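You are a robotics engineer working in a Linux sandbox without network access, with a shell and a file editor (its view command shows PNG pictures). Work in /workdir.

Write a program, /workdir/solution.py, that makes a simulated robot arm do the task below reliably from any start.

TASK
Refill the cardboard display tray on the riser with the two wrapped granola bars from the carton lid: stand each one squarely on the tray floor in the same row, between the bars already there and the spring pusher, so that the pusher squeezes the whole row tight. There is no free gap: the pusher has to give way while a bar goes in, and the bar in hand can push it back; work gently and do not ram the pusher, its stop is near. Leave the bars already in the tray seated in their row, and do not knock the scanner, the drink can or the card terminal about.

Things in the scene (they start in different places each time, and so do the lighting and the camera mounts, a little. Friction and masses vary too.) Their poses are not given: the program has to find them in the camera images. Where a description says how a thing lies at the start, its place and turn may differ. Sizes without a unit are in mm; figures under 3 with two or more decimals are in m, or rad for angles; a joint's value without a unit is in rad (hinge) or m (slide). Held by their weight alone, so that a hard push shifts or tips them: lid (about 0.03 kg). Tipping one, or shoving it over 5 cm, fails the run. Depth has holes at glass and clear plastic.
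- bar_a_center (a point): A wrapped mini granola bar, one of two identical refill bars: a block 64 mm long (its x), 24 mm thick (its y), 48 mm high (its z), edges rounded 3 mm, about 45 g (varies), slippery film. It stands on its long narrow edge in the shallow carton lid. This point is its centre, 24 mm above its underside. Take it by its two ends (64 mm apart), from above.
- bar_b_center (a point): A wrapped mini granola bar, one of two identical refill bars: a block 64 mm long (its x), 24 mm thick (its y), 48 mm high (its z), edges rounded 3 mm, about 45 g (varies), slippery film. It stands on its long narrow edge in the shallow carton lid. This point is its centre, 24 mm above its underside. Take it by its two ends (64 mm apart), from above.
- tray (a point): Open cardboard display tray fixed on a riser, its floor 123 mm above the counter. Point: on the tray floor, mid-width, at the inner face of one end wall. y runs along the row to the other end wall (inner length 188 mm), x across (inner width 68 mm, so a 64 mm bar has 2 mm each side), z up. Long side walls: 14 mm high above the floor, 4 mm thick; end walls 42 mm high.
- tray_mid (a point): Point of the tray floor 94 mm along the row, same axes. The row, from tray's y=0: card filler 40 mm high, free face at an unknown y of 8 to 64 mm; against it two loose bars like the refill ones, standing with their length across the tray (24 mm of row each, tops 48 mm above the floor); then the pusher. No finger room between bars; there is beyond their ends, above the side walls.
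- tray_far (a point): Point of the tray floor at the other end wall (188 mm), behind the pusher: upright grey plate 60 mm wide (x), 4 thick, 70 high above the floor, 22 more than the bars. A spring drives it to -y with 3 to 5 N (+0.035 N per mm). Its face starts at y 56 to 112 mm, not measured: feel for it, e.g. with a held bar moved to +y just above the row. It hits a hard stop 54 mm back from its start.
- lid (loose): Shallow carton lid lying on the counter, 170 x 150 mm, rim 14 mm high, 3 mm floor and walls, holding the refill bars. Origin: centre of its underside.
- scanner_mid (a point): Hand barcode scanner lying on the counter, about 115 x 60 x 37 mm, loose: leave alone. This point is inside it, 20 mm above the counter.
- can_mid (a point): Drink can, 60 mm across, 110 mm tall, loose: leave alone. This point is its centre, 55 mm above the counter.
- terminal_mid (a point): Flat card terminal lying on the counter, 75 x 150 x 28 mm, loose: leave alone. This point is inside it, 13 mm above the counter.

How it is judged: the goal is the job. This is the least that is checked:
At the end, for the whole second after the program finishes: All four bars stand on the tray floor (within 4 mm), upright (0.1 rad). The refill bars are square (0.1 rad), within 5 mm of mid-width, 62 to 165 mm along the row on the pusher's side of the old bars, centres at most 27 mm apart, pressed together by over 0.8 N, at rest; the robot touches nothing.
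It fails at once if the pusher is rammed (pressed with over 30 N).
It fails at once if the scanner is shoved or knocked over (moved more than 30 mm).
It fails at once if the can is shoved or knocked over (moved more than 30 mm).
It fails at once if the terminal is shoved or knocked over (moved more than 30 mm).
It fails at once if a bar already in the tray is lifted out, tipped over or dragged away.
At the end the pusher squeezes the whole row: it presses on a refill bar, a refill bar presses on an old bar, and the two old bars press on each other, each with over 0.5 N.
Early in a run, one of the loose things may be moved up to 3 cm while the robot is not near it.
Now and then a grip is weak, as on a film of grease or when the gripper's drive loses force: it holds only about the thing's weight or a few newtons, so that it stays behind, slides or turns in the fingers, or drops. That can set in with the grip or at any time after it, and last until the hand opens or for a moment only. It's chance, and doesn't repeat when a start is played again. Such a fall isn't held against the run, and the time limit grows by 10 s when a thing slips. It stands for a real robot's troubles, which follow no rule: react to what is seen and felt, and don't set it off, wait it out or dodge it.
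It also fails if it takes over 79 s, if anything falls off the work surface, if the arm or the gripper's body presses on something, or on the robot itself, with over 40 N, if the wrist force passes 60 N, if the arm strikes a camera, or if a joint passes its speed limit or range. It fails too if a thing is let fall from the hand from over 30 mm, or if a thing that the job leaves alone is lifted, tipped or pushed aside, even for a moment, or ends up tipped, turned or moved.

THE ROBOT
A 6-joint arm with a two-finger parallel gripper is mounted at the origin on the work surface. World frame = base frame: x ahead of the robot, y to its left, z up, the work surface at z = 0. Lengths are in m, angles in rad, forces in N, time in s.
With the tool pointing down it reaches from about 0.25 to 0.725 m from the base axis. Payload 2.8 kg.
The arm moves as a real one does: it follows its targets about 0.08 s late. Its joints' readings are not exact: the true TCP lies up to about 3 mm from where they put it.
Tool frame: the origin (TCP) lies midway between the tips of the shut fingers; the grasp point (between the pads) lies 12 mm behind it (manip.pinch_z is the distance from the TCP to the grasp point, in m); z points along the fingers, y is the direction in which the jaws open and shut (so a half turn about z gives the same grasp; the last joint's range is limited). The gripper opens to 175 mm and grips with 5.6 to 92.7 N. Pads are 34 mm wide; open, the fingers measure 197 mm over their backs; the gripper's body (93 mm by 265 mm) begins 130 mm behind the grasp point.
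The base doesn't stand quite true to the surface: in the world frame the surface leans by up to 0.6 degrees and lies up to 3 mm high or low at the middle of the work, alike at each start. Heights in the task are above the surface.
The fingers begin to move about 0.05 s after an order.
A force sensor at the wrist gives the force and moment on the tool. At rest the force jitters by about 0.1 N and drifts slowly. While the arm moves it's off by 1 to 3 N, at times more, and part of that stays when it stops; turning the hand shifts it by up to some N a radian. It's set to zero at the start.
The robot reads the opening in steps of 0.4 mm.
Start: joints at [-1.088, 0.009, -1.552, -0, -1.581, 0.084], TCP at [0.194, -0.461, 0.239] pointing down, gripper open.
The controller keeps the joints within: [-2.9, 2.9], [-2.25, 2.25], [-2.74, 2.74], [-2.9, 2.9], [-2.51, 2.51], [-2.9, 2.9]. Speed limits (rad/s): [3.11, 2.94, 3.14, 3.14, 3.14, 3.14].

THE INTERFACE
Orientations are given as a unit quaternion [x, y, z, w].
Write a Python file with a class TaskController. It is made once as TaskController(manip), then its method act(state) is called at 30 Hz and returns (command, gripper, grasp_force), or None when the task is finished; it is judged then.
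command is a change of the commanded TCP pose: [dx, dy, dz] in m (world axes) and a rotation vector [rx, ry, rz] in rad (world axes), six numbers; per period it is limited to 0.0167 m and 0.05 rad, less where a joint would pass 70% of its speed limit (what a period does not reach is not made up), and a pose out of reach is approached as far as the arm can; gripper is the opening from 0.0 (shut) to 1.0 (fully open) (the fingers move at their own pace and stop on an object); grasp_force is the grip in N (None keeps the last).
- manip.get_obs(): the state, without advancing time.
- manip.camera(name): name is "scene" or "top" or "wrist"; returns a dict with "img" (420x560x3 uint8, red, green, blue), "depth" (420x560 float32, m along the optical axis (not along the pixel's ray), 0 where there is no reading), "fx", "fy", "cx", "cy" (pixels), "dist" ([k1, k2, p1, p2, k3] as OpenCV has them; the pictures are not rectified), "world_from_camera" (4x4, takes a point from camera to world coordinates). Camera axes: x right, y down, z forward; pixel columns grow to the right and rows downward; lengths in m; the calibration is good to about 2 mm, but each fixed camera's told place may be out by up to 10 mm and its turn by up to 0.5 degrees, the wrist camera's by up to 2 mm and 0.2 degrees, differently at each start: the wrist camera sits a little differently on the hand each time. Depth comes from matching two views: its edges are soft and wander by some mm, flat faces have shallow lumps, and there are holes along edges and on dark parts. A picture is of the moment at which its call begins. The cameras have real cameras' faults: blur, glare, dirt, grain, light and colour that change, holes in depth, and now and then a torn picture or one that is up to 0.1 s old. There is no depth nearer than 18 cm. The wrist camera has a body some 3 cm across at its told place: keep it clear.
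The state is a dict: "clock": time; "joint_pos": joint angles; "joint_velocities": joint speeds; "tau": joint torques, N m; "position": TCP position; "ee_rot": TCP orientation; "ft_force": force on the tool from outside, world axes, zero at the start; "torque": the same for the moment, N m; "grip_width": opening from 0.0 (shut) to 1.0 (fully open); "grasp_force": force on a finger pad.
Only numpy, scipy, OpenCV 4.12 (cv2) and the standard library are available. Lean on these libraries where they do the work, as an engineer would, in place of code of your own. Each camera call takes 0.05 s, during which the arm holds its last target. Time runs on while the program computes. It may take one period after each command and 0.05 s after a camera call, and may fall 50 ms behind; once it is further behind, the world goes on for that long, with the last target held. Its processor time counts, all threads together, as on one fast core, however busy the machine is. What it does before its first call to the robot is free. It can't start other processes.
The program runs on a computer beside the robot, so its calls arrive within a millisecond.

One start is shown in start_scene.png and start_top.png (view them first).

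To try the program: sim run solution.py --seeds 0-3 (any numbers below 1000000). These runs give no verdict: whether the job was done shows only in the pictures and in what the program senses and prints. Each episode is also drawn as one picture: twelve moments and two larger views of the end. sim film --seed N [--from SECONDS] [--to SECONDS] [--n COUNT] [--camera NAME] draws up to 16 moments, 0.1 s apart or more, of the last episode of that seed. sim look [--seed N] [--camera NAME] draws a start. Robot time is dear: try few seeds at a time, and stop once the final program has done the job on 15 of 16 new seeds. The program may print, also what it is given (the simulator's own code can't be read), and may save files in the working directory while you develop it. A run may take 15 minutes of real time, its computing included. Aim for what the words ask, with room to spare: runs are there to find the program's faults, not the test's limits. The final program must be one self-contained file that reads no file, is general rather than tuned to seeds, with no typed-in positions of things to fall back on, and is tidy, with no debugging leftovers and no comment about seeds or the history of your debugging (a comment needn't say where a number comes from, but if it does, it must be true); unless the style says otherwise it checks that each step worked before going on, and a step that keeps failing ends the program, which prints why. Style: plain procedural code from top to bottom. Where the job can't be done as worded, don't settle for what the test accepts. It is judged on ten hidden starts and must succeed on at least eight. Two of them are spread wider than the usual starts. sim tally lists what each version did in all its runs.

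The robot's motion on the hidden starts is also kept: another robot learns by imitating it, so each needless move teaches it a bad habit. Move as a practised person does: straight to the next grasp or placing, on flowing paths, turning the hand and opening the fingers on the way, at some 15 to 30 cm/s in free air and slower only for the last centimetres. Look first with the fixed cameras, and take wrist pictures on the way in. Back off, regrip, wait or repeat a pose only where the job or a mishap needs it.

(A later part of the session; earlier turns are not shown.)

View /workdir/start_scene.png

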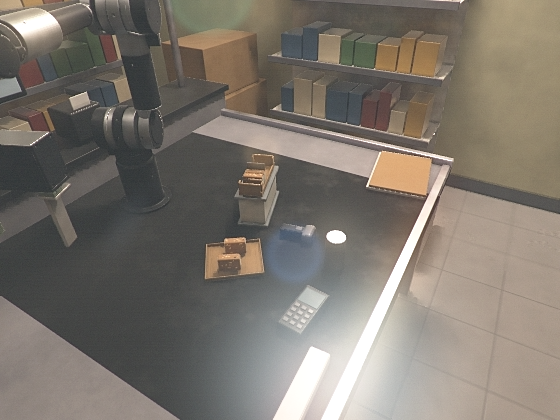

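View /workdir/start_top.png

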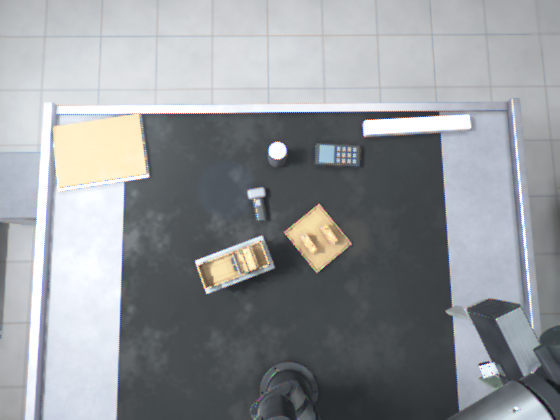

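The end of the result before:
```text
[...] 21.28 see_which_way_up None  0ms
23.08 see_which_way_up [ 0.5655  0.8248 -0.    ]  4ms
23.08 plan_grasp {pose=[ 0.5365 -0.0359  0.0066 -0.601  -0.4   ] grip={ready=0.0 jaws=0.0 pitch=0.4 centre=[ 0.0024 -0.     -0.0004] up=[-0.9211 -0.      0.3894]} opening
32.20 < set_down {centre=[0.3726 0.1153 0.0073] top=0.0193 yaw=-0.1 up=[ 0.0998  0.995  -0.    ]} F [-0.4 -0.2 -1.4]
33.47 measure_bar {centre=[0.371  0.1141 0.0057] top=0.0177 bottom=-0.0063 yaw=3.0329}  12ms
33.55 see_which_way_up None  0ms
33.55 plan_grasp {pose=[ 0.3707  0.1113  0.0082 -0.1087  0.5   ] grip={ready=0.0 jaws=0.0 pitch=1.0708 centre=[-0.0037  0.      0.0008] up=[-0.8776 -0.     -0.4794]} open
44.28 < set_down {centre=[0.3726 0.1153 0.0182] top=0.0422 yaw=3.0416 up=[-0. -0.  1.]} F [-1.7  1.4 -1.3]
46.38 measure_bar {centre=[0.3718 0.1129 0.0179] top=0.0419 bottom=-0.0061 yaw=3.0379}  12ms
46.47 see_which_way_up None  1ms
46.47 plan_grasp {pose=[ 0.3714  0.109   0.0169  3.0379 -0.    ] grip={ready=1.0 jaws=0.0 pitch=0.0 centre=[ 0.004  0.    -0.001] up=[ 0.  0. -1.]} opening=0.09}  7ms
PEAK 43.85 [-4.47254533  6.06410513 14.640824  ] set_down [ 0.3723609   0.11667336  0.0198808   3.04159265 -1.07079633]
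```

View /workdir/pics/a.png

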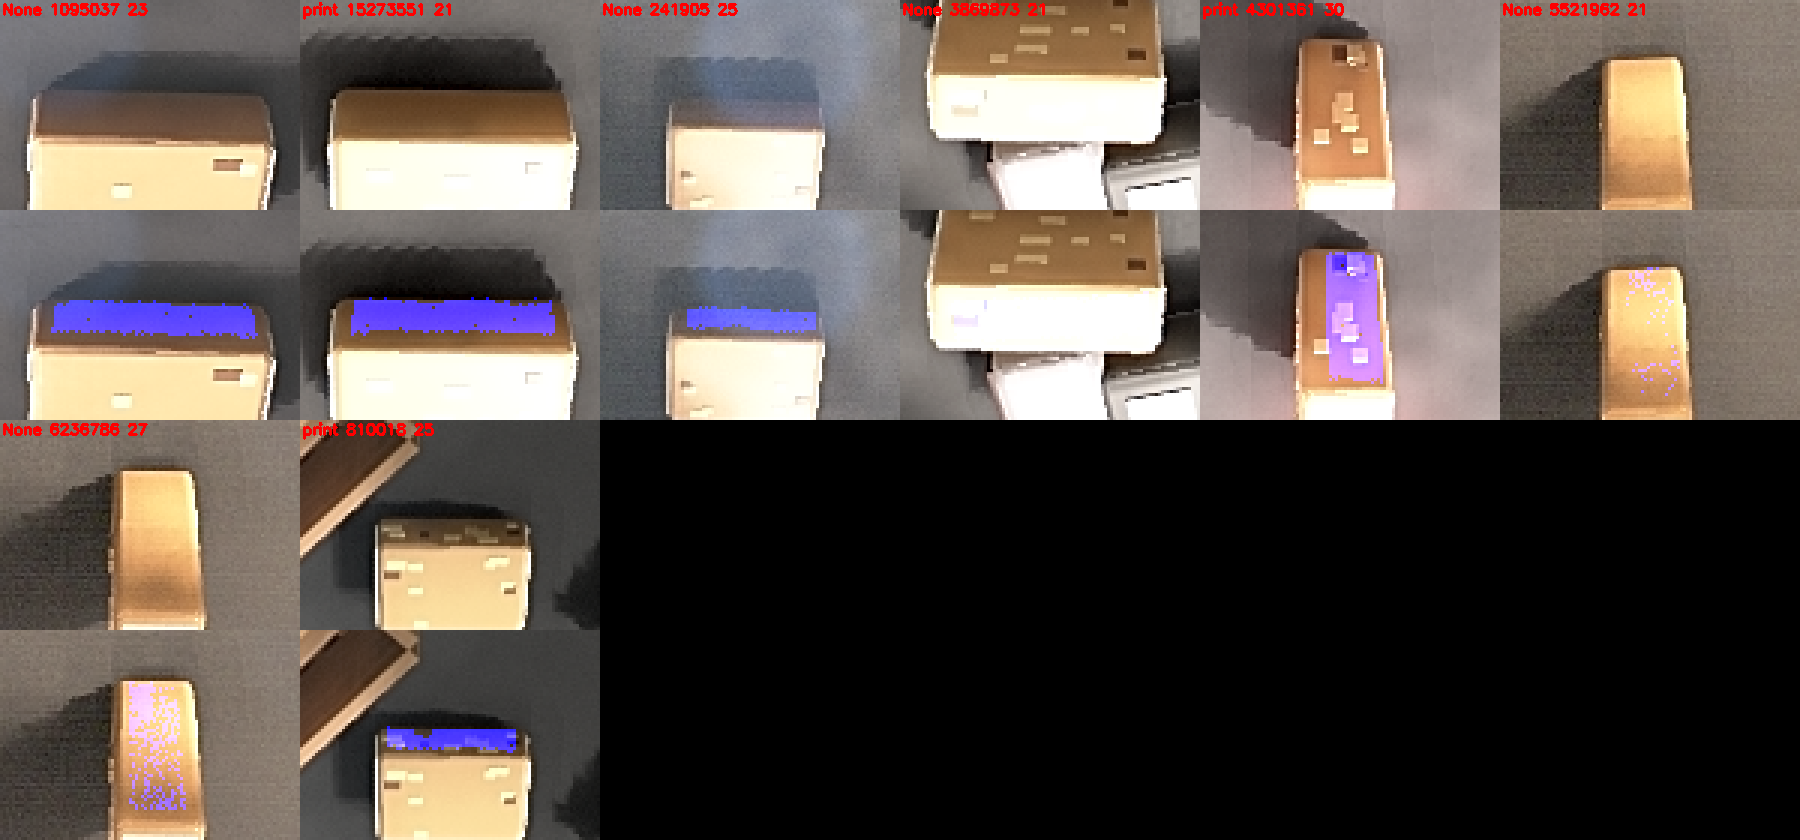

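```bash
cd /workdir && wc solution.py && cat solution.py | sed -n 1,420p
```

```bash
cd /workdir && cat solution.py | sed -n '420,$p'
```

```text
 1142  6962 53659 solution.py
"""Refill a spring-pusher display tray with two granola bars.

The top camera finds the tray and the bars roughly; the wrist camera measures them on the way in.
Each bar is taken by its ends, brought in just above the row, used to push the pusher back,
and lowered into the gap that opens. A bar that slips is set down or found again, and taken anew.

Tray frame: x across, y along the row towards the pusher, z up; the origin is on the tray floor
at mid-width, where the first old bar meets the filler. Tool frame: the camera is on the +x side.
A hand pose is [x, y, z, yaw, pitch]. Steps that move the robot are generators of commands.
"""
from itertools import product
from types import SimpleNamespace as Record

import cv2
import numpy as np
from scipy.optimize import least_squares
from scipy.spatial.transform import Rotation

DT = 1 / 30
UP = np.array([0.0, 0.0, 1.0])
MAX_OPENING = 0.175
SHOULDER_HEIGHT, SHOULDER_OFFSET, UPPER_ARM, FOREARM, WRIST_TO_TCP = 0.289, 0.042, 0.351, 0.495, 0.407

BAR = np.array([0.064, 0.024, 0.048])
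LENGTH, THICK, HEIGHT = BAR
FLOOR = 0.123               # tray floor above the counter
PUSHER_HEIGHT = 0.070
PAD_WIDTH = 0.034
RIM = 0.014                 # the lid's rim, which depth shows lower than it is
OLD_BARS, ALL_BARS = 2, 4

CRUISE = 0.27               # speed in free air
FIRM_GRIP = 45.0            # keeps a bar from turning in the fingers while it pushes the pusher
LIGHT_GRIP = 22.0           # for closing the fingers, until they are known to be on a bar
TIP_HEIGHT = 0.023          # finger tips above a held bar's underside: clear of the side walls
PAD_SHIFT = 0.004           # pads sit towards the pusher, so that they miss the neighbouring bar
GAP = 0.0024                # play beside a bar going in; the pusher's stop allows 6 mm at most
SKIM = 0.005                # a bar's underside above the row while it pushes the pusher back
LEAN = 0.03                 # the bar's lower edge leads, so the pusher's top edge cannot snag its side
HOVER = 0.082               # a bar's underside above the tray floor on arrival: over the pusher
PASSING = 0.105             # finger tips above the tray floor when passing over the pusher
EDGE_BIAS = 0.0008          # depth shows the riser this far to +x of where touching the walls finds it
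MAX_MISHAPS = 8


class Failure(Exception):
    """The job is given up; the message says why."""


# ---------------------------------------------------------------- geometry

def turn(yaw):
    cos, sin = np.cos(yaw), np.sin(yaw)
    return np.array([[cos, -sin, 0], [sin, cos, 0], [0, 0, 1]])


def tilt(pitch):
    cos, sin = np.cos(pitch), np.sin(pitch)
    return np.array([[cos, 0, sin], [0, 1, 0], [-sin, 0, cos]])


def hand(yaw, pitch):
    """Tool axes with the jaws along `yaw`: pointing down, then pitched about the jaws' axis."""
    return turn(yaw) @ np.array([[0.0, -1, 0], [-1, 0, 0], [0, 0, -1]]) @ tilt(pitch)


def tool_axes(state):
    return Rotation.from_quat(state["ee_rot"]).as_matrix()


def wrap(angle, period=np.pi):
    return (angle + period / 2) % period - period / 2


def hand_pose(position, yaw, pitch=0.0):
    """A hand pose whose yaw is counted so that turning to it keeps the last joint in range."""
    neutral = np.arctan2(position[1], position[0]) + np.pi / 2
    return np.r_[position, neutral + wrap(yaw - neutral, 2 * np.pi), pitch]


def pose_for(grip, centre, yaw):
    """The hand pose that holds the gripped bar upright with its centre at `centre`."""
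    return hand_pose(centre - hand(yaw, -grip.pitch) @ grip.centre, yaw, -grip.pitch)


def reachable(pose):
    """Whether the hand can be upright here, and can lean from there into this pose."""
    return all(arm_is_easy(pose[:3], hand(pose[3], pitch)) for pitch in {0.0, pose[4] / 2, pose[4]})


def arm_is_easy(position, axes):
    """Whether the arm holds the tool so while short of its joint limits and its singular postures."""
    x, y, z = position - WRIST_TO_TCP * axes[:, 2] - SHOULDER_HEIGHT * UP
    if np.hypot(x, y) < 0.22:
        return False
    out = np.sqrt(x * x + y * y - SHOULDER_OFFSET ** 2)
    bend = (out * out + z * z - UPPER_ARM ** 2 - FOREARM ** 2) / (2 * UPPER_ARM * FOREARM)
    if not -0.85 < bend < 0.97:
        return False
    elbow = np.arccos(bend)
    shoulder = np.arctan2(out, z) - np.arctan2(FOREARM * np.sin(elbow), UPPER_ARM + FOREARM * bend)
    forearm = turn(np.arctan2(y, x) + np.arctan2(SHOULDER_OFFSET, out)) @ tilt(shoulder + elbow)
    roll, flex, spin = Rotation.from_matrix(forearm.T @ axes @ turn(np.pi)).as_euler("ZYZ")
    return abs(roll) < 2.0 and 0.4 < flex < 2.35 and abs(spin) < 2.8


def hand_is_clear(pose, opening, obstacles):
    """Whether fingers, gripper body, camera and wrist all miss the obstacle points."""
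    x, y, z = ((obstacles - pose[:3]) @ hand(*pose[3:])).T
    y = np.abs(y)
    fingers = (np.abs(x) < 0.020) & (y > opening / 2 - 0.004) & (y < opening / 2 + 0.014) & (z < 0.001) & (z > -0.14)
    body = (np.abs(x) < 0.056) & (y < 0.142) & (z < -0.13) & (z > -0.25)
    camera = (np.abs(x - 0.07) < 0.04) & (y < 0.05) & (np.abs(z + 0.25) < 0.04)
    wrist = (np.hypot(x, y) < 0.075) & (z < -0.25) & (z > -0.5)
    return np.count_nonzero(fingers | body | camera | wrist) < 4


def to_tray(tray, points):
    return (points - tray.origin) @ turn(tray.yaw)


def from_tray(tray, point):
    return tray.origin + turn(tray.yaw) @ np.asarray(point)


def over_tray(tray, point, margin):
    x, y = (point[:2] - tray.centre) @ turn(tray.yaw)[:2, :2]
    return abs(x) < 0.051 + margin and abs(y) < 0.106 + margin


def thin(points, count):
    return points[::max(1, len(points) // count)]


def rectangle(xy):
    """Centre, long side, short side and direction of the long side of a patch of points."""
    centre, (a, b), angle = cv2.minAreaRect((xy * 1000).astype(np.float32))
    if a < b:
        a, b, angle = b, a, angle + 90
    return np.array(centre) / 1000, a / 1000, b / 1000, np.radians(angle)


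def blobs(mask, least):
    """Flat pixel indices of each connected patch of at least `least` pixels; pinholes are bridged."""
    solid = cv2.morphologyEx(mask.astype(np.uint8), cv2.MORPH_CLOSE, np.ones((2, 2), np.uint8))
    solid = cv2.morphologyEx(solid, cv2.MORPH_OPEN, np.ones((3, 3), np.uint8))
    count, labels, stats, _ = cv2.connectedComponentsWithStats(solid, connectivity=4)
    pixels = np.flatnonzero(mask)
    labels = labels.flat[pixels]
    return [pixels[labels == i] for i in range(1, count) if stats[i, cv2.CC_STAT_AREA] >= least]


# ---------------------------------------------------------------- seeing

def pixel_rays(shot):
    rows, cols = shot["depth"].shape
    pixels = np.dstack(np.meshgrid(np.arange(cols), np.arange(rows))).astype(np.float32)
    matrix = np.array([[shot["fx"], 0, shot["cx"]], [0, shot["fy"], shot["cy"]], [0, 0, 1]])
    rays = cv2.undistortPoints(pixels.reshape(-1, 1, 2), matrix, np.asarray(shot["dist"]))
    return np.dstack([rays.reshape(rows, cols, 2), np.ones((rows, cols), np.float32)])


def look(robot, camera):
    """A picture as world points (NaN without depth) and their heights above the counter."""
    state = robot.manip.get_obs()
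    shot = robot.manip.camera(camera)
    if camera not in robot.rays:
        robot.rays[camera] = pixel_rays(shot)
    depth = np.where(shot["depth"] > 0, shot["depth"], np.nan).astype(np.float32)
    points = cv2.transform(robot.rays[camera] * depth[..., None], shot["world_from_camera"][:3].astype(np.float32))
    counter = fit_counter(points)
    return Record(points=points, image=shot["img"], counter=counter, eye=shot["world_from_camera"][:3, 3],
                  close=camera == "wrist",
                  height=cv2.transform(points, np.float32([[-counter[0], -counter[1], 1, -counter[2]]])),
                  position=state["position"], axes=tool_axes(state),
                  opening=state["grip_width"] * MAX_OPENING)


def fit_counter(points):
    """The counter's plane z = a x + b y + c."""
    sample = points[::6, ::6].reshape(-1, 3)
    sample = sample[np.abs(sample[:, 2]) < 0.04].astype(float)
    design = np.c_[sample[:, :2], np.ones(len(sample))]
    plane = np.array([0, 0, np.median(sample[:, 2]) if len(sample) else 0.0])
    for band in (0.012, 0.006, 0.003):
        near = np.abs(sample[:, 2] - design @ plane) < band
        if near.sum() > 200:
            plane = np.linalg.lstsq(design[near], sample[near, 2], rcond=None)[0]
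    return plane


def local_points(view, origin, axes):
    return cv2.transform(view.points, np.c_[axes.T, -axes.T @ origin].astype(np.float32))


def scenery(view):
    """Pixels of things that stand on the counter within reach, leaving out the robot."""
    radius = np.hypot(view.points[..., 0], view.points[..., 1])
    x, y, z = cv2.split(local_points(view, view.position, view.axes))
    own = (z < 0.012) & (np.abs(x) < 0.035) & (np.abs(y) < view.opening / 2 + 0.03)
    own |= (z < -0.12) & (np.abs(x) < 0.11) & (np.abs(y) < 0.16)
    raised = (view.height > (0.007 if view.close else 0.01)) & (view.height < FLOOR + 0.13)
    return (radius > 0.17) & (radius < 0.9) & raised & ~own


def warm_pixels(view):
    """Pixels of the colour of cardboard and wrappers, judged against the counter's grey."""
    bare = view.image[::8, ::8][np.abs(view.height[::8, ::8]) < 0.004]
    red, _, blue = np.median(bare, axis=0) + 1.0 if len(bare) else np.ones(3)
    return view.image[..., 0] > np.float32(1.15 * red / blue) * view.image[..., 2]


def obstacles(view):
    """Points on and inside the things in a picture, for checking that the hand misses them."""
    mask = scenery(view)
    if view.close:
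        # Soft edges trail stray points through the air: keep those whose neighbours lie close by.
        height, window = np.nan_to_num(view.height, nan=-1.0), np.ones((3, 3), np.uint8)
        mask &= cv2.morphologyEx(height, cv2.MORPH_GRADIENT, window) < 0.009
    else:
        # From afar the lid is too low to show in depth, and single pixels are noise.
        mask |= warm_pixels(view) & (np.abs(view.height) < 0.02) & (view.image[..., 0] > 130)
        mask = cv2.erode(mask.astype(np.uint8), np.ones((2, 2), np.uint8)) > 0
    tops = view.points[::2, ::2][mask[::2, ::2]]
    tops[:, 2] = np.maximum(tops[:, 2], RIM)
    tall = tops[tops[:, 2] > 0.07][::3]
    return np.vstack([tops, tall * [1, 1, 0.65], tall * [1, 1, 0.3]])


def find_tray(view):
    """Rough tray frame from the top camera, or None."""
    for blob in blobs(scenery(view) & (view.height > FLOOR - 0.013), 800):
        xy, z = view.points.reshape(-1, 3)[blob, :2], view.height.flat[blob] - FLOOR
        centre, long, short, angle = rectangle(xy)
        if not (0.18 < long < 0.27 and 0.07 < short < 0.13):
            continue
        # Trim the direction so that the middle line between the long edges runs along it.
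        y, x = ((xy - centre) @ turn(angle)[:2, :2]).T
        stations = [at for at in np.arange(-0.08, 0.081, 0.008) if np.count_nonzero(np.abs(y - at) < 0.006) > 20]
        row = (z > 0.036) & (np.abs(y) < 0.088)
        if len(stations) < 10 or row.sum() < 100:
            continue
        middles = [np.percentile(x[np.abs(y - at) < 0.006], [2, 98]).mean() for at in stations]
        angle += np.polyfit(stations, middles, 1)[0]
        # The row lies nearer the filler end, and its highest part is on the pusher's side.
        middle = np.median(y[row])
        highest = np.median(y[row & (z > np.percentile(z[row], 85))])
        if (highest - middle) - middle < 0:
            angle, middle = angle + np.pi, -middle
        origin = centre + turn(angle)[:2, 0] * (middle + 0.003 - THICK)
        return Record(origin=np.r_[origin, FLOOR], yaw=angle - np.pi / 2, centre=centre, count=OLD_BARS,
                      middle=THICK - 0.003 - middle, measured=False)
    return None


def loose_pixels(view, tray):
    """Pixels high enough to be a bar, leaving out the tray and the bars seated in it."""
    x, y, z = cv2.split(local_points(view, tray.origin, turn(tray.yaw)))
    z = view.height - FLOOR
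    riser = (np.abs(x) < 0.062) & (np.abs(y - tray.middle) < 0.118)
    row = (y > -0.010) & (y < tray.count * THICK + 0.002)
    ends = np.abs(y - tray.middle) > 0.088
    fixed = riser & (z < np.where(row, HEIGHT + 0.006, np.where(ends, HEIGHT, 0.018)))
    return scenery(view) & (view.height > 0.018) & ~fixed


def spot_bars(view, tray):
    """Rough place of every loose bar on the counter, told from other things by size and colour."""
    points, loose, warm = view.points.reshape(-1, 3), loose_pixels(view, tray), warm_pixels(view)
    bars = []
    for lowest in (0.038, 0.018):
        for blob in blobs(loose & (view.height > lowest), 60):
            top = np.percentile(view.height.flat[blob], 80)
            upper = blob[view.height.flat[blob] > top - 0.022]
            centre, long, short, angle = rectangle(points[upper, :2])
            sized = 0.038 < long < 0.088 and 0.014 < short < 0.07 and top > lowest + 0.003
            placed = np.linalg.norm(centre) < 0.77 and top < 0.08
            standing = 0.045 < top < 0.059 and short < 0.04
            fresh = all(np.linalg.norm(bar.centre[:2] - centre) > 0.02 for bar in bars)
            if sized and placed and fresh and (standing or warm.flat[upper].mean() > 0.3):
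                bars.append(Record(centre=np.r_[centre, top - HEIGHT / 2], top=top, yaw=angle, up=None,
                                   standing=standing))
    return bars


def main_plane(points):
    """Unit normal and offset of the upward-facing plane that holds the most points."""
    points = thin(points, 400).astype(float)
    a, b, c = points[np.random.default_rng(0).integers(len(points), size=(3, 80))]
    normals = np.cross(b - a, c - a)
    normals /= np.linalg.norm(normals, axis=1, keepdims=True) + 1e-12
    inside = (np.abs(points @ normals.T - (a * normals).sum(axis=1)) < 0.0012) & (np.abs(normals[:, 2]) > 0.5)
    best = points[inside[:, inside.sum(axis=0).argmax()]]
    if len(best) < 10:
        return UP, np.median(points[:, 2])
    normal = np.linalg.svd(best - best.mean(axis=0), full_matrices=False)[2][2]
    normal *= np.sign(normal[2])
    return normal, best.mean(axis=0) @ normal


def bar_under_face(face):
    """Centre and axes of the bar that has these points as one face, or None if none fits."""
    spread = face - face.mean(axis=0)
    _, sizes, directions = np.linalg.svd(spread, full_matrices=False)
    inner = spread[(np.abs(spread @ directions[:2].T) < 1.3 * sizes[:2] / np.sqrt(len(face))).all(axis=1)]
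    normal = np.linalg.svd(inner - inner.mean(axis=0), full_matrices=False)[2][2]
    normal = UP if abs(normal[2]) > np.cos(0.13) else normal * np.sign(normal[2])
    first = np.cross([0, 1, 0], normal)
    first /= np.linalg.norm(first)
    basis = np.c_[first, np.cross(normal, first), normal]
    flat = face @ basis
    centre, long, short, angle = rectangle(flat[:, :2])
    cells = np.histogram2d(*((flat[:, :2] - centre) @ turn(angle)[:2, :2]).T, bins=(6, 4))[0]
    if short > 1.5 * THICK and np.count_nonzero(cells < 0.15 * cells.mean()) > 2:
        return None     # something else with the outline of a bar's broad side
    for order in ([0, 1, 2], [0, 2, 1], [2, 1, 0]):
        size = BAR[order]
        if abs(long - size[0] + 0.001) < 0.007 and abs(short - size[1] + 0.001) < 0.007:
            axes = np.empty((3, 3))
            axes[:, order] = basis @ turn(angle)
            return basis @ np.r_[centre, np.median(flat[:, 2]) - size[2] / 2], axes
    return None


def measure_bar(view, tray, guess, radius=0.095):
    """Pose of the loose bar nearest to `guess` in a wrist picture, or None."""
    points = view.points.reshape(-1, 3)
    x, y, z = cv2.split(local_points(view, guess, np.eye(3)))
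    left = loose_pixels(view, tray) & (np.hypot(x, y) < radius) & (np.abs(z) < 0.07)
    counter = view.counter @ [guess[0], guess[1], 1]
    found = []
    for _ in range(4):
        if left.sum() < 300 or any(np.linalg.norm(bar.centre[:2] - guess[:2]) < 0.025 for bar in found):
            break
        normal, offset = main_plane(view.points[left])
        on_plane = left & (np.abs(view.points @ np.float32(normal) - offset) < 0.002)
        left &= ~on_plane
        for centre, axes in filter(None, (bar_under_face(points[blob].astype(float)) for blob in blobs(on_plane, 300))):
            half = np.abs(axes[2]) @ BAR / 2
            if centre[2] - half > counter - 0.007:
                # A stale picture taken on the way down shows everything too low, the counter included.
                centre[2] += max(-0.007 - counter, 0.0)
                found.append(Record(centre=centre, axes=axes, top=centre[2] + half, bottom=centre[2] - half, up=None,
                                    yaw=np.arctan2(*axes[1::-1, int(abs(axes[2, 0]) > 0.7)])))
    return min(found, key=lambda bar: np.linalg.norm(bar.centre[:2] - guess[:2]), default=None)


def see_which_way_up(view, bar):
    """Direction of the bar's printed top (its underside is plain), or None if the picture does not tell."""
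    sight = (view.eye - bar.centre) / np.linalg.norm(view.eye - bar.centre)
    facing = sight @ bar.axes[:, 2]
    x, y, z = cv2.split(local_points(view, bar.centre, bar.axes))
    face = (np.abs(x) < 0.027) & (np.abs(y) < 0.006) & (np.abs(z * np.sign(facing) - HEIGHT / 2) < 0.005)
    if abs(facing) < 0.4 or face.sum() < 120:
        return None
    # Print shows as colour that changes unevenly along the bar; shading changes smoothly.
    colours = cv2.GaussianBlur(view.image, (0, 0), 1.0)[face].astype(float)
    u, v = x[face] / 0.027, y[face] / 0.006
    smooth = np.column_stack([u ** i * v ** j for i in range(4) for j in range(4)])
    uneven = colours - smooth @ np.linalg.lstsq(smooth, colours, rcond=None)[0]
    colour = np.median(colours, axis=0)
    contrast = np.percentile(np.abs(uneven).max(axis=1), 95) / colour.max()
    # Bright light washes the print out, and a face that is blown out says nothing by looking plain.
    if contrast > (0.09 if colour.min() < 150 else 0.045):
        return bar.axes[:, 2] * np.sign(facing)
    return -bar.axes[:, 2] * np.sign(facing) if colour.min() < 235 else None


def measure_tray(view, tray):
    """Correct the tray frame from a wrist picture of the filler end; False if it is not seen."""
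    local = local_points(view, tray.origin, turn(tray.yaw))
    x, y, z = cv2.split(local)
    before_hand = y < to_tray(tray, view.position)[1] - 0.014
    tops = before_hand & (np.abs(x) < 0.05) & (y > -0.03) & (np.abs(z - HEIGHT) < 0.012)
    if tops.sum() < 300:
        return False
    tops &= np.abs(z - np.percentile(z[tops], 75)) < 0.002
    rise = np.median(z[tops]) - HEIGHT
    z = z - rise

    # Mid-width: halfway between the riser's two edges, picture line by picture line.
    deck = before_hand & (np.abs(x - np.median(x[tops])) < 0.06) & (z > -0.008) & (z < 0.02)
    lines = np.flatnonzero(deck.sum(axis=1) > 10)
    low = local[lines, np.where(deck, x, np.inf)[lines].argmin(axis=1), :2]
    high = local[lines, np.where(deck, x, -np.inf)[lines].argmax(axis=1), :2]
    width = high[:, 0] - low[:, 0]
    whole = width > 0.09
    if whole.sum() < 15:
        return False
    whole &= np.abs(width - np.percentile(width[whole], 50, method="nearest")) < 0.002
    mid = (low[whole] + high[whole]) / 2
    mean = mid.mean(axis=0)
    across, along = (mid - mean).T
    slope = across @ along / (along @ along + 0.015)     # a short stretch of edge counts for little

    # Start of the row: the step from the filler up to the first bar, in bins of 1 mm.
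    strip = before_hand & (np.abs(x - mean[0]) < 0.024) & (np.abs(y) < 0.05) & (z > 0.03) & (z < 0.056)
    bins = np.round(y[strip] * 1000).astype(int) + 50
    counts = np.bincount(bins, minlength=101)
    share = np.bincount(bins, z[strip] > HEIGHT - 0.004, minlength=101) / np.maximum(counts, 1)
    steps = [i for i in range(5, 96) if share[i - 1] <= 0.5 and (share[i:i + 6] > 0.5).all()
             and share[i - 5:i - 1].mean() < 0.3 and counts[i - 5:i - 1].mean() > 0.3 * counts[i:i + 6].mean()]
    if not steps:
        return False
    step = min(steps, key=lambda i: abs(i - 50))
    start = (step + 2.5 - share[step - 3:step + 3].sum() - 50) / 1000

    shift = np.array([mean[0] + slope * (start - mean[1]) - EDGE_BIAS, start, rise])
    if tray.measured and np.linalg.norm(shift) > 0.006:
        return False
    tray.origin = from_tray(tray, shift)
    tray.yaw -= slope
    tray.measured = True
    tray.centre = from_tray(tray, [0, tray.middle, 0])[:2]
    return True


def measure_grip(view, above):
    """Pose of the held bar in the tool frame: its centre, and its turn about the jaws' axis.
```

```text

    Only points higher than `above` are used. Returns None if no bar is seen between the pads.
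    """
    local = local_points(view, view.position, view.axes)
    local = local[(view.points[..., 2] > above) & (local[..., 2] < 0.04)]
    x, y, z = local.T
    pad = (np.abs(y + view.opening / 2) < 0.005) & (np.abs(x) < 0.012) & (z > -0.07) & (z < -0.035)
    side = np.median(y[pad]) + view.opening / 2 if pad.sum() > 15 else 0.0
    points = thin(local[(np.abs(y - side) < 0.022) & (np.abs(x) < 0.05) & (z > -0.07)], 300)
    if len(points) < 100:
        return None
    points = points[:, ::2].astype(float)

    def distance(pose):
        corner = np.abs((points - pose[:2]) @ tilt(pose[2])[::2, ::2]) - BAR[1:] / 2 + 0.003
        return np.hypot(*np.maximum(corner, 0).T) + np.minimum(corner.max(axis=1), 0) - 0.003

    # For each trial turn, lay the two faces that look at the camera against the points.
    trials = []
    for angle in np.radians(np.arange(-90, 90, 6)):
        axes = tilt(angle)[::2, ::2]
        facing = np.sign(np.array([0.33, -0.94]) @ axes)
        faces = np.percentile(points @ axes * facing, 93, axis=0)
        trials.append(np.r_[axes @ ((faces - BAR[1:] / 2) * facing), angle])
    start = min(trials, key=lambda pose: np.minimum(np.abs(distance(pose)), 0.003).sum())
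    fit = least_squares(distance, start, loss="cauchy", f_scale=0.001, x_scale=[1, 1, 50], max_nfev=12)
    if np.mean(np.abs(fit.fun) < 0.002) < 0.5:
        return None
    pitch = wrap(fit.x[2])
    return Record(centre=np.array([fit.x[0], side, fit.x[1]]), pitch=pitch if abs(pitch) > 0.03 else 0.0,
                  height=HEIGHT / 2, up=None)


def bar_is_seated(view, tray):
    """Whether the next place in the row holds a bar that is level with the old ones."""
    x, y, z = cv2.split(local_points(view, tray.origin, turn(tray.yaw)))
    strip = (np.abs(x) < 0.022) & (z < PUSHER_HEIGHT + 0.03)
    old = z[strip & (np.abs(y - THICK) < 0.016)]
    new = z[strip & (np.abs(y - (tray.count + 0.5) * THICK) < 0.006)]
    return min(len(old), len(new)) > 60 and np.mean(np.abs(new - np.median(old)) < 0.0025) > 0.75


# ---------------------------------------------------------------- moving

def glide(robot, pose, speed=CRUISE, ramp=0.35):
    """Start a smooth move to `pose`. Moves add up, so one begun before the last ends blends into it."""
    change = pose - robot.goal
    cruise = max(np.linalg.norm(change[:3]) / speed, abs(change[3]) / 1.0, abs(change[4]) / 0.85, 1e-3)
    ramp = min(ramp, max(np.sqrt(cruise * ramp), 0.1))
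    move = Record(change=change, cruise=max(cruise, ramp), ramp=ramp, time=0.0)
    robot.goal = pose.copy()
    robot.moves.append(move)
    return move


def glide_by(robot, shift, speed=CRUISE, ramp=0.35):
    return glide(robot, robot.goal + np.r_[shift, 0, 0], speed, ramp)


def glide_to_height(robot, height, speed=CRUISE, ramp=0.35):
    return glide_by(robot, (height - robot.goal[2]) * UP, speed, ramp)


def glide_level(robot, pose):
    return glide(robot, np.r_[pose[:2], robot.goal[2], pose[3:]])


def swing(robot, pose):
    """Start a level move to above `pose`. A large turn is made upright: a leaning hand would sweep wide."""
    if abs(pose[3] - robot.goal[3]) > 0.5:
        if abs(robot.goal[4]) > 0.1:
            upright = np.r_[robot.goal[:2], max(robot.goal[2], 0.12), robot.goal[3], 0.0]
            yield from follow(robot, glide(robot, upright), 0.35)
        if abs(pose[4]) > 0.1:
            yield from follow(robot, glide_level(robot, np.r_[pose[:4], 0.0]), 0.35)
    return glide_level(robot, pose)


def time_left(move):
    return move.cruise + move.ramp - move.time


def share_left(move):
    """Part of a move still to go; its speed rises and falls as half a cosine wave."""
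    def covered(time):
        time = max(time, 0.0)
        if time > move.ramp:
            return time - move.ramp / 2
        return (time - move.ramp / np.pi * np.sin(np.pi * time / move.ramp)) / 2
    return 1 - (covered(move.time) - covered(move.time - move.cruise)) / move.cruise


def tick(robot, pace=1.0):
    """Send one period's command."""
    if np.abs(robot.state["joint_velocities"]).max() > 1.5:
        pace *= 0.5     # near its speed limits the controller would leave motion out
    for move in robot.moves:
        move.time += DT * pace
    robot.moves = [move for move in robot.moves if time_left(move) > 0]
    robot.pose = robot.goal - sum(share_left(move) * move.change for move in robot.moves)

    # The joints come to rest a millimetre or so off their targets; trim that out where it matters.
    if robot.fine:
        robot.trim[:2] = np.clip(robot.trim + 0.12 * (robot.pose[:3] - robot.state["position"]), -0.002, 0.002)[:2]
    else:
        robot.trim *= 0.9

    shift = robot.pose[:3] + robot.trim - robot.position
    spin = Rotation.from_matrix(hand(*robot.pose[3:]) @ robot.axes.T).as_rotvec()
    shift *= min(1.0, 0.0165 / (np.linalg.norm(shift) + 1e-9))
    spin *= min(1.0, 0.048 / (np.linalg.norm(spin) + 1e-9))
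    robot.position += shift
    robot.axes = Rotation.from_rotvec(spin).as_matrix() @ robot.axes
    yield np.r_[shift, spin], robot.opening / MAX_OPENING, robot.force


def pause(robot, seconds):
    for _ in range(round(seconds / DT)):
        yield from tick(robot)


def on_target(robot, within):
    return (np.linalg.norm(robot.state["position"] - robot.goal[:3]) < within
            and np.abs(tool_axes(robot.state) - hand(*robot.goal[3:])).max() < 0.02)


def settle(robot):
    """Come to rest in free air, and make up any motion that the controller left out on the way."""
    while robot.moves:
        yield from tick(robot)
    yield from pause(robot, 0.2)
    if not on_target(robot, 0.002):
        robot.position, robot.axes = robot.state["position"].copy(), tool_axes(robot.state)
        yield from pause(robot, 0.4)


def follow(robot, move, early=0.0, stop=None):
    """Go on until `early` seconds before the move ends (after, if negative); False if `stop()` cuts in."""
    for _ in range(int(np.ceil((time_left(move) - early) / DT))):
        yield from tick(robot)
        if stop is not None and stop():
            return False
    return True


def brake(robot):
    """Slow down to a stop along the present path."""
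    for pace in np.linspace(0.85, 0.1, 6):
        yield from tick(robot, pace)
    robot.goal, robot.moves = robot.pose.copy(), []


def freeze(robot):
    """Stop at once where the hand is, as after a touch."""
    robot.goal, robot.moves = np.r_[robot.state["position"], robot.pose[3:]], []


def opening(robot):
    return robot.state["grip_width"] * MAX_OPENING


def felt(robot, rest):
    return robot.state["ft_force"] - rest


def release(robot, margin=0.024):
    """Open the fingers until they are off the bar."""
    robot.opening, robot.force = robot.held + margin, LIGHT_GRIP
    for _ in range(15):
        yield from tick(robot)
        if opening(robot) > robot.held + 0.008:
            break


def travel(robot, tray, pose, opening_on_way):
    """Go across to above `pose` at a safe height. Returns the move once the hand may start down."""
    passing = tray.origin[2] + PASSING
    line = np.linspace(robot.goal[:3], pose[:3], 30)
    safe = max(passing if any(over_tray(tray, point, 0.07) for point in line) else 0.0, pose[2] + 0.02)
    if np.linalg.norm(line[-1, :2] - line[0, :2]) > 0.05:
        safe = max(safe, 0.15)
    if robot.goal[2] < safe - 0.001:
        yield from follow(robot, glide_to_height(robot, safe), 0.3)
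    robot.opening = opening_on_way
    across = yield from swing(robot, pose)
    while time_left(across) > 0.45 or (time_left(across) > 0 and over_tray(tray, robot.pose, 0.07)):
        yield from tick(robot)
    return across


# ---------------------------------------------------------------- steps of the job

def survey(robot):
    """Find the tray with the top camera. Returns it and the picture."""
    for _ in range(6):
        view = look(robot, "top")
        tray = find_tray(view)
        if tray is not None:
            return tray, view
        yield from tick(robot)
    raise Failure("the tray is not seen")


def choose_bar(robot, tray, view):
    """The loose bar to take next: a standing one first, then the nearest."""
    def misses(bar):
        return sum(np.linalg.norm(bar.centre[:2] - place[:2]) < 0.03 for place in robot.misses)

    for attempt, camera in enumerate(["top", "top", "wrist", "top", "top", "scene"]):
        bars = [bar for bar in spot_bars(view or look(robot, camera), tray) if misses(bar) < 2]
        if bars:
            bars.sort(key=lambda bar: np.linalg.norm(bar.centre - robot.pose[:3]))
            return min(bars, key=lambda bar: (misses(bar), not bar.standing))
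        view = None
        if attempt == 2:
            # The arm may hide it: swing it aside.
            yield from follow(robot, glide_to_height(robot, 0.26), 0.3)
            aside = np.arctan2(robot.goal[1], robot.goal[0]) + (0.9 if robot.goal[1] < -0.25 else -0.9)
            yield from follow(robot, glide(robot, hand_pose(turn(aside) @ [0.4, 0, 0.26], aside + 0.8)))
        yield from tick(robot)
    count = tray.count
    bar = yield from search_tray(robot, tray)
    if bar is None and tray.count == count:
        raise Failure("no loose bar is seen")
    return bar


def search_tray(robot, tray):
    """Look down on the whole tray for a bar that is not in its place. Returns it, or None."""
    robot.opening = 0.12
    yield from follow(robot, glide_to_height(robot, tray.origin[2] + 0.14), 0.2)
    glide_level(robot, hand_pose(from_tray(tray, [0, (tray.count + 2) * THICK, 0]), tray.yaw))
    yield from settle(robot)
    for _ in range(2):
        view = look(robot, "wrist")
        if not tray.measured:
            measure_tray(view, tray)
        if bar_is_seated(view, tray):
            tray.count += 1
            return None
        bar = measure_bar(view, tray, from_tray(tray, [0, tray.middle, HEIGHT]), 0.14)
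        if bar is not None:
            return bar
        yield from pause(robot, 0.1)
    return None


def nearest_yaw(robot, tray, position, yaw):
    """Of the two ways round for the jaws, the hand pose that takes the least turning."""
    poses = [hand_pose(position, yaw + half) for half in (0.0, np.pi)]
    end = hand_pose(tray.origin, tray.yaw)[3]
    return min(poses, key=lambda pose: abs(pose[3] - robot.goal[3]) + abs(pose[3] - end) + 10 * (not reachable(pose)))


def turns_wanted(bar, yaw):
    """Turns about the jaws' axis that bring a bar nearer to upright, each with its height after the turn."""
    x, _, z = hand(yaw, 0.0).T @ (bar.axes[:, 2] if bar.up is None else bar.up)
    lean = np.arctan2(-x, -z)
    if bar.up is None:
        return [(wrap(lean), HEIGHT), (wrap(lean) - np.pi * np.sign(wrap(lean) + 1e-9), HEIGHT)]
    if abs(lean) > 2.2:     # upside down: lay it flat first
        return [(wrap(lean + quarter, 2 * np.pi), THICK) for quarter in (np.pi / 2, -np.pi / 2)]
    return [(lean, HEIGHT)]


def grasp_options(robot, tray, bar):
    """Ways to grip a bar: a cost, a hand pose and how the bar will then lie in the hand.

    Best is by its ends, in line with it, ready for the row. A bar that is not upright is gripped with
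    the hand leaning, so that leaning it the other way turns the bar. Failing that, any grip will do
    that gets it to a free place.
    """
    useful = 1 if abs(bar.axes[2, 0]) > 0.7 else 0
    lowest = max(bar.bottom + 0.004, tray.origin[2] + 0.018 if over_tray(tray, bar.centre, 0.0) else 0.0)
    options = []

    def add_shifted(cost, yaw, pitch, jaws, still_to_turn, height):
        for aside, raised in ((0, 0), (0.01, 0), (-0.01, 0), (0, 0.008), (0.012, 0.008), (-0.012, 0.008), (0, 0.014)):
            position = bar.centre + hand(yaw, pitch) @ [aside, 0, 0.006]
            position[2] = max(position[2], lowest + PAD_WIDTH / 2 * abs(np.sin(pitch))) + raised
            if position[2] < bar.top - 0.007:
                options.append((cost + 60 * abs(aside) + 120 * raised, hand_pose(position, yaw, pitch),
                                Record(ready=False, jaws=jaws, pitch=still_to_turn, height=height / 2)))

    for jaws in np.flatnonzero(np.abs(bar.axes[2]) < 0.65):
        first = nearest_yaw(robot, tray, bar.centre, np.arctan2(*bar.axes[1::-1, jaws]))[3]
        for cost, yaw in ((0.0, first), (0.5, first + np.pi)):
            for lean, height in turns_wanted(bar, yaw) if jaws == useful else []:
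                if jaws == 0 and abs(lean) < 0.5:
                    position = bar.centre - hand(yaw, lean) @ [PAD_SHIFT, 0, TIP_HEIGHT - HEIGHT / 2]
                    position[2] = max(position[2], lowest)
                    options.append((cost, hand_pose(position, yaw, round(lean, 3)),
                                    Record(ready=True, jaws=jaws, pitch=0.0, height=HEIGHT / 2)))
                for pitch in (0.0, -0.3, 0.3, -0.5, 0.5, -0.7, 0.7):
                    if abs(lean - pitch) < 1.3:
                        add_shifted(cost + 3 + abs(pitch) + 4 * max(abs(lean - pitch) - 1.08, 0), yaw, pitch,
                                    jaws, lean - pitch, height)
            for pitch in (0.0, -0.4, 0.4, -0.7, 0.7):
                add_shifted(cost + 7 + abs(pitch), yaw, pitch, jaws, -pitch, bar.top - bar.bottom)
    return sorted(options, key=lambda option: option[0])


def things_around(robot, tray, bar, view):
    """Obstacle points near a bar, without the bar itself."""
    others = obstacles(view)
    others = others[(np.abs((others - bar.centre) @ bar.axes) > BAR / 2 + 0.007).any(axis=1)]
    if over_tray(tray, bar.centre, 0.0):
        return others
    return np.vstack([others, robot.things[robot.things[:, 2] > FLOOR]])


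def plan_grasp(robot, tray, bar, others):
    """The cheapest grasp that the arm reaches without touching anything else, or None."""
    for _, pose, grip in grasp_options(robot, tray, bar):
        standoff = pose - np.r_[0.05 * hand(*pose[3:])[:, 2], 0, 0]
        way_in = [pose, *np.linspace(standoff, np.r_[standoff[:2], robot.goal[2], pose[3:]], 3)]
        for width in BAR[grip.jaws] + np.array([0.026, 0.014]):
            if all(hand_is_clear(step, width, others) for step in way_in) and all(map(reachable, way_in[::3])):
                grip.centre = hand(*pose[3:]).T @ (bar.centre - pose[:3])
                grip.up = None if bar.up is None else hand(*pose[3:]).T @ bar.up
                return Record(pose=pose, standoff=standoff, grip=grip, opening=width, bar=bar)
    return None


def find_top(robot, tray, bar, rough, view, others):
    """Which way the top of a bar points that may have tumbled; None if that cannot be told."""
    up = see_which_way_up(view, bar)
    if up is not None:
        return up
    if rough.up is not None and abs(rough.up @ bar.axes[:, 2]) > 0.7:
        return bar.axes[:, 2] * np.sign(rough.up @ bar.axes[:, 2])
    if abs(bar.axes[2, 2]) > 0.6:
        return None
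    # It lies on its side: lean the camera over to see one of its narrow faces.
< truncated lines 335-396 >
...) - robot.held) < 0.005:
        robot.force = FIRM_GRIP
    yield from pause(robot, 0.07)
    return abs(opening(robot) - robot.held) < 0.005 and not weak(robot)


def back_out(robot, plan):
    """Open and draw the fingers back the way they came."""
    yield from release(robot, plan.opening - robot.held)
    yield from follow(robot, glide_by(robot, -0.04 * hand(*plan.pose[3:])[:, 2]), 0.25)


def lost(robot):
    return opening(robot) < robot.held - 0.008


def weak(robot):
    return robot.state["grasp_force"] < 0.5 * LIGHT_GRIP or lost(robot)


def held_centre(robot, grip):
    return robot.goal[:3] + hand(*robot.goal[3:]) @ grip.centre


def grip_is_good(robot, grip):
    """Whether the bar sits in the hand well enough to go into the row."""
    if grip is None or weak(robot):
        return False
    return abs(grip.pitch) < 0.07 and 0.0 < grip.centre[0] < 0.009 and 0.017 < HEIGHT / 2 + grip.centre[2] < 0.030


def see_grip(robot, above):
    """Measure the bar in the hand, with a second picture if need be. Returns the grip and the view."""
    for _ in range(2):
        view = look(robot, "wrist")
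        grip = measure_grip(view, above)
        if grip_is_good(robot, grip) or weak(robot):
            break
        yield from tick(robot)
    return grip, view


def free_spot(robot, tray, grip):
    """The nearest bare place on the counter where the hand can set the bar down; with the jaws' yaw."""
    things = np.vstack([robot.things, obstacles(look(robot, "top"))])
    things = things[np.linalg.norm(things - robot.pose[:3], axis=1) > 0.05]
    counter = look(robot, "wrist").counter
    places = [turn(bearing) @ [radius, 0, 0]
              for bearing in np.arange(-1.0, 0.8, 0.1) for radius in (0.33, 0.39, 0.45, 0.51)]
    for place in sorted(places, key=lambda place: np.linalg.norm(place[:2] - robot.pose[:2])):
        crowded = np.count_nonzero(np.linalg.norm(things[:, :2] - place[:2], axis=1) < 0.095) > 4
        if crowded or over_tray(tray, place, 0.13):
            continue
        place[2] = counter @ [place[0], place[1], 1]
        # The hand leans most easily with its jaws in line with the arm, now or at the next grasp.
        yaws = np.arctan2(place[1], place[0]) + np.array([0, 0.4, -0.4, np.pi, np.pi - 0.4, np.pi + 0.4])
        yaws += np.pi / 2 * (robot.held == HEIGHT)
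        poses = [pose_for(grip, place + grip.height * UP, yaw) for yaw in yaws]
        for pose in sorted(poses, key=lambda pose: abs(pose[3] - robot.goal[3])):
            if reachable(pose) and hand_is_clear(pose, robot.held + 0.024, things):
                return place, pose[3]
        yield from tick(robot)
    raise Failure("there is no free place to set the bar down")


def set_down(robot, tray, grip, place, yaw):
    """Put the held bar on `place`, feeling for the touch, and let go. Returns its rough pose, if known."""
    pose = pose_for(grip, place + grip.height * UP, yaw)
    pose[2] = max(pose[2], place[2] + PAD_WIDTH / 2 * abs(np.sin(pose[4])) + 0.007)
    if np.linalg.norm(pose[:2] - robot.goal[:2]) > 0.07 or abs(pose[3] - robot.goal[3]) > 0.5:
        over = np.r_[pose[:2], pose[2] + 0.03, pose[3], 0.0]
        yield from follow(robot, (yield from travel(robot, tray, over, robot.opening)), 0.3)
    elif over_tray(tray, place, 0.0):
        yield from follow(robot, glide_level(robot, pose), 0.1)
    glide(robot, pose + [0, 0, 0.005, 0, 0], 0.15)
    yield from settle(robot)
    if lost(robot):
        return (yield from after_fall(robot, tray))
    rest, robot.force = robot.state["ft_force"], 8.0
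    if not (yield from follow(robot, glide_by(robot, -0.009 * UP, 0.012), stop=lambda: felt(robot, rest)[2] > 2.0)):
        freeze(robot)
    yield from release(robot)
    yield from follow(robot, glide_by(robot, -0.05 * hand(*pose[3:])[:, 2]), 0.2)
    return Record(centre=place + grip.height * UP, top=place[2] + 2 * grip.height,
                  yaw=yaw if robot.held == LENGTH else yaw + np.pi / 2,
                  up=None if grip.up is None else hand(*pose[3:]) @ grip.up)


def after_fall(robot, tray):
    """Let a fallen bar come to rest. Returns it if it is found on the tray."""
    robot.opening = LENGTH + 0.024
    if over_tray(tray, robot.pose, 0.05):
        return (yield from search_tray(robot, tray))
    yield from follow(robot, glide_to_height(robot, max(robot.goal[2], 0.15)))
    yield from pause(robot, 0.4)
    return None


def put_aside(robot, tray, grip, place=None):
    """Stand a badly held bar down for a fresh grip: on the row, on `place`, or on a free spot."""
    if grip is None or lost(robot):
        return (yield from after_fall(robot, tray))
    grip.pitch = np.clip(grip.pitch, -1.25, 1.25)
    inset = 0.014 if abs(grip.pitch) < 0.3 and grip.height > THICK - 0.001 else THICK + 0.002
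    along = np.clip(to_tray(tray, held_centre(robot, grip))[1], inset, tray.count * THICK - inset)
    row = from_tray(tray, [0, along, HEIGHT])
    if over_tray(tray, robot.pose, 0.0) and robot.held == LENGTH and reachable(pose_for(grip, row, tray.yaw)):
        place, yaw = row, tray.yaw
    elif place is not None and abs(grip.pitch) < 0.6:
        yaw = robot.goal[3]
    else:
        place, yaw = yield from free_spot(robot, tray, grip)
    return (yield from set_down(robot, tray, grip, place, yaw))


def in_slot(tray, bar):
    """Whether a bar stands part of the way down between the row and the pusher."""
    x, y, z = to_tray(tray, bar.centre)
    return abs(x) < 0.01 and abs(y - (tray.count + 0.5) * THICK) < 0.012 and z < 1.5 * HEIGHT - 0.002


def slot_pose(tray, grip, along, lift):
    """Hand pose for the bar `along` past its place in the row and `lift` above the tray floor."""
    centre = from_tray(tray, [0, (tray.count + 0.5) * THICK + along, HEIGHT / 2 + lift])
    return pose_for(Record(centre=grip.centre, pitch=grip.pitch + LEAN), centre, tray.yaw)


def lift_bar(robot, tray, plan):
    """Start lifting and see how the bar sits in the hand. Returns the grip and whether to go on."""
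    height = slot_pose(tray, plan.grip, 0.0, HOVER)[2]
    early = 0.2 if over_tray(tray, robot.pose, 0.14) else 0.62
    rise = glide_to_height(robot, height, 0.23)
    yield from follow(robot, rise, stop=lambda: weak(robot) or robot.state["position"][2] > plan.pose[2] + 0.012)
    if not weak(robot):
        grip, _ = yield from see_grip(robot, plan.bar.bottom + 0.016)
        if grip_is_good(robot, grip) and (yield from follow(robot, rise, early, lambda: weak(robot))):
            return grip, True
    yield from brake(robot)
    grip, _ = yield from see_grip(robot, plan.bar.bottom + 0.016)
    if not grip_is_good(robot, grip):
        return grip, False
    yield from follow(robot, glide_to_height(robot, height), min(early, 0.4))
    return grip, True


def carry(robot, tray, grip):
    """Take the bar to above the row, in front of the pusher, and measure both there. Returns the grip."""
    hover = slot_pose(tray, grip, -THICK - (0.006 if tray.measured else 0.012), HOVER)
    if not (yield from follow(robot, glide(robot, hover), -0.06, lambda: lost(robot))):
        yield from brake(robot)
        return None
    if not on_target(robot, 0.004):
        yield from settle(robot)
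        if not on_target(robot, 0.004):
            raise Failure("the hand cannot reach the row")
    for _ in range(4):
        grip, view = yield from see_grip(robot, tray.origin[2] + PUSHER_HEIGHT - 0.004)
        if measure_tray(view, tray) or tray.measured or grip is None:
            return grip
        yield from follow(robot, glide_by(robot, 0.012 * turn(tray.yaw)[:, 1]), -0.1)
    raise Failure("the row is not seen in the tray")


def open_gap(robot, tray, grip):
    """Dip in front of the pusher and push it back with the bar. Returns the grip and whether the gap is open."""
    rest = robot.state["ft_force"]

    def trouble():
        return np.linalg.norm(felt(robot, rest)) > 13 or weak(robot)

    def past_place():
        return (robot.goal[:3] - slot_pose(tray, grip, 0.0, 0.0)[:3]) @ turn(tray.yaw)[:, 1]

    # Line up above the pusher's top, going back only if the bar is not clear of its face.
    front = slot_pose(tray, grip, min(past_place(), -THICK - 0.005), HEIGHT + SKIM)
    line_up = glide_level(robot, front)
    if np.linalg.norm(line_up.change[:2]) > 0.003:
        yield from follow(robot, line_up, 0.18)
    free = yield from follow(robot, glide(robot, front, 0.12, 0.25), 0.2, trouble)
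    if free:
        push = glide(robot, slot_pose(tray, grip, GAP, HEIGHT + SKIM), 0.055, 0.3)
        free = yield from follow(robot, push, -0.06, trouble)
    at_stop = felt(robot, rest) @ turn(tray.yaw)[:, 1] < -11
    if not free:
        freeze(robot)
        yield from pause(robot, 0.1)
    seen, view = yield from see_grip(robot, tray.origin[2] + HEIGHT + 0.004)
    if grip_is_good(robot, seen):
        grip = seen
        measure_tray(view, tray)
        pusher_felt = min(np.array([robot.state["ft_force"], felt(robot, rest)]) @ turn(tray.yaw)[:, 1]) < -1.5
        if pusher_felt and abs(past_place() - GAP) < 0.004:
            if at_stop:     # the row ends sooner than it looked
                tray.origin = from_tray(tray, [0, min(past_place() - 0.002 - GAP, 0.0), 0])
            return grip, True
    if seen is not None and not lost(robot):
        # Let the pusher come forward again before leaving it.
        angle = robot.goal[4] + seen.pitch
        reach = to_tray(tray, held_centre(robot, seen))[1] + np.abs([np.cos(angle), np.sin(angle)]) @ BAR[1:] / 2
        back = min(tray.count * THICK - 0.002 - reach, 0.0) * turn(tray.yaw)[:, 1]
        yield from follow(robot, glide_by(robot, back, 0.06))
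        seen, _ = yield from see_grip(robot, tray.origin[2] + HEIGHT + 0.004)
    return seen, False


def lower_into_row(robot, tray, grip):
    """Lower the bar along the pusher to the floor; if it catches on an edge, ease it off and go on."""
    axes = turn(tray.yaw)
    nudge = np.zeros(5)
    for _ in range(4):
        yield from follow(robot, glide_level(robot, slot_pose(tray, grip, GAP, 0.0) + nudge), 0.12)
        rest = robot.state["ft_force"]

        def caught():
            return felt(robot, rest)[2] > 7 or weak(robot)

        down = slot_pose(tray, grip, GAP, 0.008) + nudge
        down[2] = min(down[2], robot.goal[2])
        if (yield from follow(robot, glide(robot, down, 0.065, 0.3), 0.22, caught)):
            last = glide(robot, slot_pose(tray, grip, GAP - 0.0005, 0.0008) + nudge, 0.03, 0.2)
            if (yield from follow(robot, last, -0.03, caught)):
                return
        freeze(robot)
        lift = robot.goal[2] - slot_pose(tray, grip, 0.0, 0.0)[2]
        if lift < 0.004 or weak(robot):
            return
        if lift > 0.03:
            nudge += np.r_[0.0007 * axes[:, 1], 0, -0.01]
        else:
            nudge += np.r_[0.0012 * np.sign(felt(robot, rest) @ axes[:, 0]) * axes[:, 0], 0, 0]
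        yield from follow(robot, glide_by(robot, 0.003 * UP, 0.03))


def seat(robot, tray, grip):
    """Lower the bar, let go, and look on the way up. Returns whether it is seated."""
    robot.fine = True
    robot.trim[2] = np.clip(robot.pose[2] - robot.state["position"][2], -0.003, 0.003)
    yield from lower_into_row(robot, tray, grip)
    robot.fine = False
    yield from release(robot)
    yield from follow(robot, glide_to_height(robot, tray.origin[2] + PASSING, 0.22, 0.3), 0.2)
    if not bar_is_seated(look(robot, "wrist"), tray):
        return False
    tray.count += 1
    return True


def place_bar(robot, tray, rough):
    """One try at taking a bar and seating it.

    Returns what went wrong (None if nothing did) and where that bar is now (None if not known).
    """
    plan = yield from approach(robot, tray, rough)
    if plan is None:
        robot.misses.append(rough.centre)
        return "no bar that can be gripped is seen there", None
    bar, grip = plan.bar, plan.grip

    if not (yield from grasp(robot, plan)):
        yield from back_out(robot, plan)
        return "the fingers did not get a firm hold", bar

    if in_slot(tray, bar) and grip.jaws == 0:
        yield from follow(robot, glide(robot, slot_pose(tray, grip, GAP, bar.bottom - tray.origin[2]), 0.03), -0.1)
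    elif not grip.ready:
        above = tray.origin[2] + PASSING if over_tray(tray, bar.centre, 0.1) else robot.goal[2] + 0.04
        yield from follow(robot, glide_to_height(robot, above, 0.15))
        return "the bar has to be set down for a better grip", (yield from put_aside(robot, tray, grip))
    else:
        grip, going_on = yield from lift_bar(robot, tray, plan)
        if not going_on and (grip is None or lost(robot)):
            yield from back_out(robot, plan)
            return "the bar stayed behind", bar
        if not going_on:
            place = np.r_[bar.centre[:2], bar.bottom]
            return "the grip gave way on lifting", (yield from put_aside(robot, tray, grip, place))

        grip = yield from carry(robot, tray, grip)
        if not grip_is_good(robot, grip):
            return "the grip gave way on the way to the tray", (yield from put_aside(robot, tray, grip))

        grip, gap_is_open = yield from open_gap(robot, tray, grip)
        if not gap_is_open:
            return "the pusher was not pushed back", (yield from put_aside(robot, tray, grip))

    if not (yield from seat(robot, tray, grip)):
        return "the bar is not seen seated", (yield from search_tray(robot, tray))
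    return None, None


def refill(robot):
    """The whole job."""
    tray, view = yield from survey(robot)
    robot.things = obstacles(view)
    rough = None
    while tray.count < ALL_BARS:
        if robot.mishaps > MAX_MISHAPS:
            raise Failure(f"{robot.mishaps} tries have failed")
        rough = rough or (yield from choose_bar(robot, tray, view))
        view = None
        if rough is None:
            continue
        trouble, rough = yield from place_bar(robot, tray, rough)
        if trouble:
            print(f"{robot.state['clock']:.1f} s: {trouble}")
            robot.mishaps += 1
    yield from pause(robot, 0.2)
    print("Both bars are seated in the row.")


class TaskController:
    def __init__(self, manip):
        state = manip.get_obs()
        axes = tool_axes(state)
        pose = hand_pose(state["position"], np.arctan2(-axes[1, 1], -axes[0, 1]))
        self.robot = Record(manip=manip, state=state, rays={}, things=None, misses=[],
                            position=state["position"].copy(), axes=axes, trim=np.zeros(3), fine=False,
                            pose=pose, goal=pose.copy(), moves=[],
                            opening=MAX_OPENING, force=LIGHT_GRIP, held=LENGTH, mishaps=0)
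        self.job = refill(self.robot)

    def act(self, state):
        self.robot.state = state
        try:
            return next(self.job, None)
        except Failure as reason:
            print(f"Giving up: {reason}.")
            return None
```

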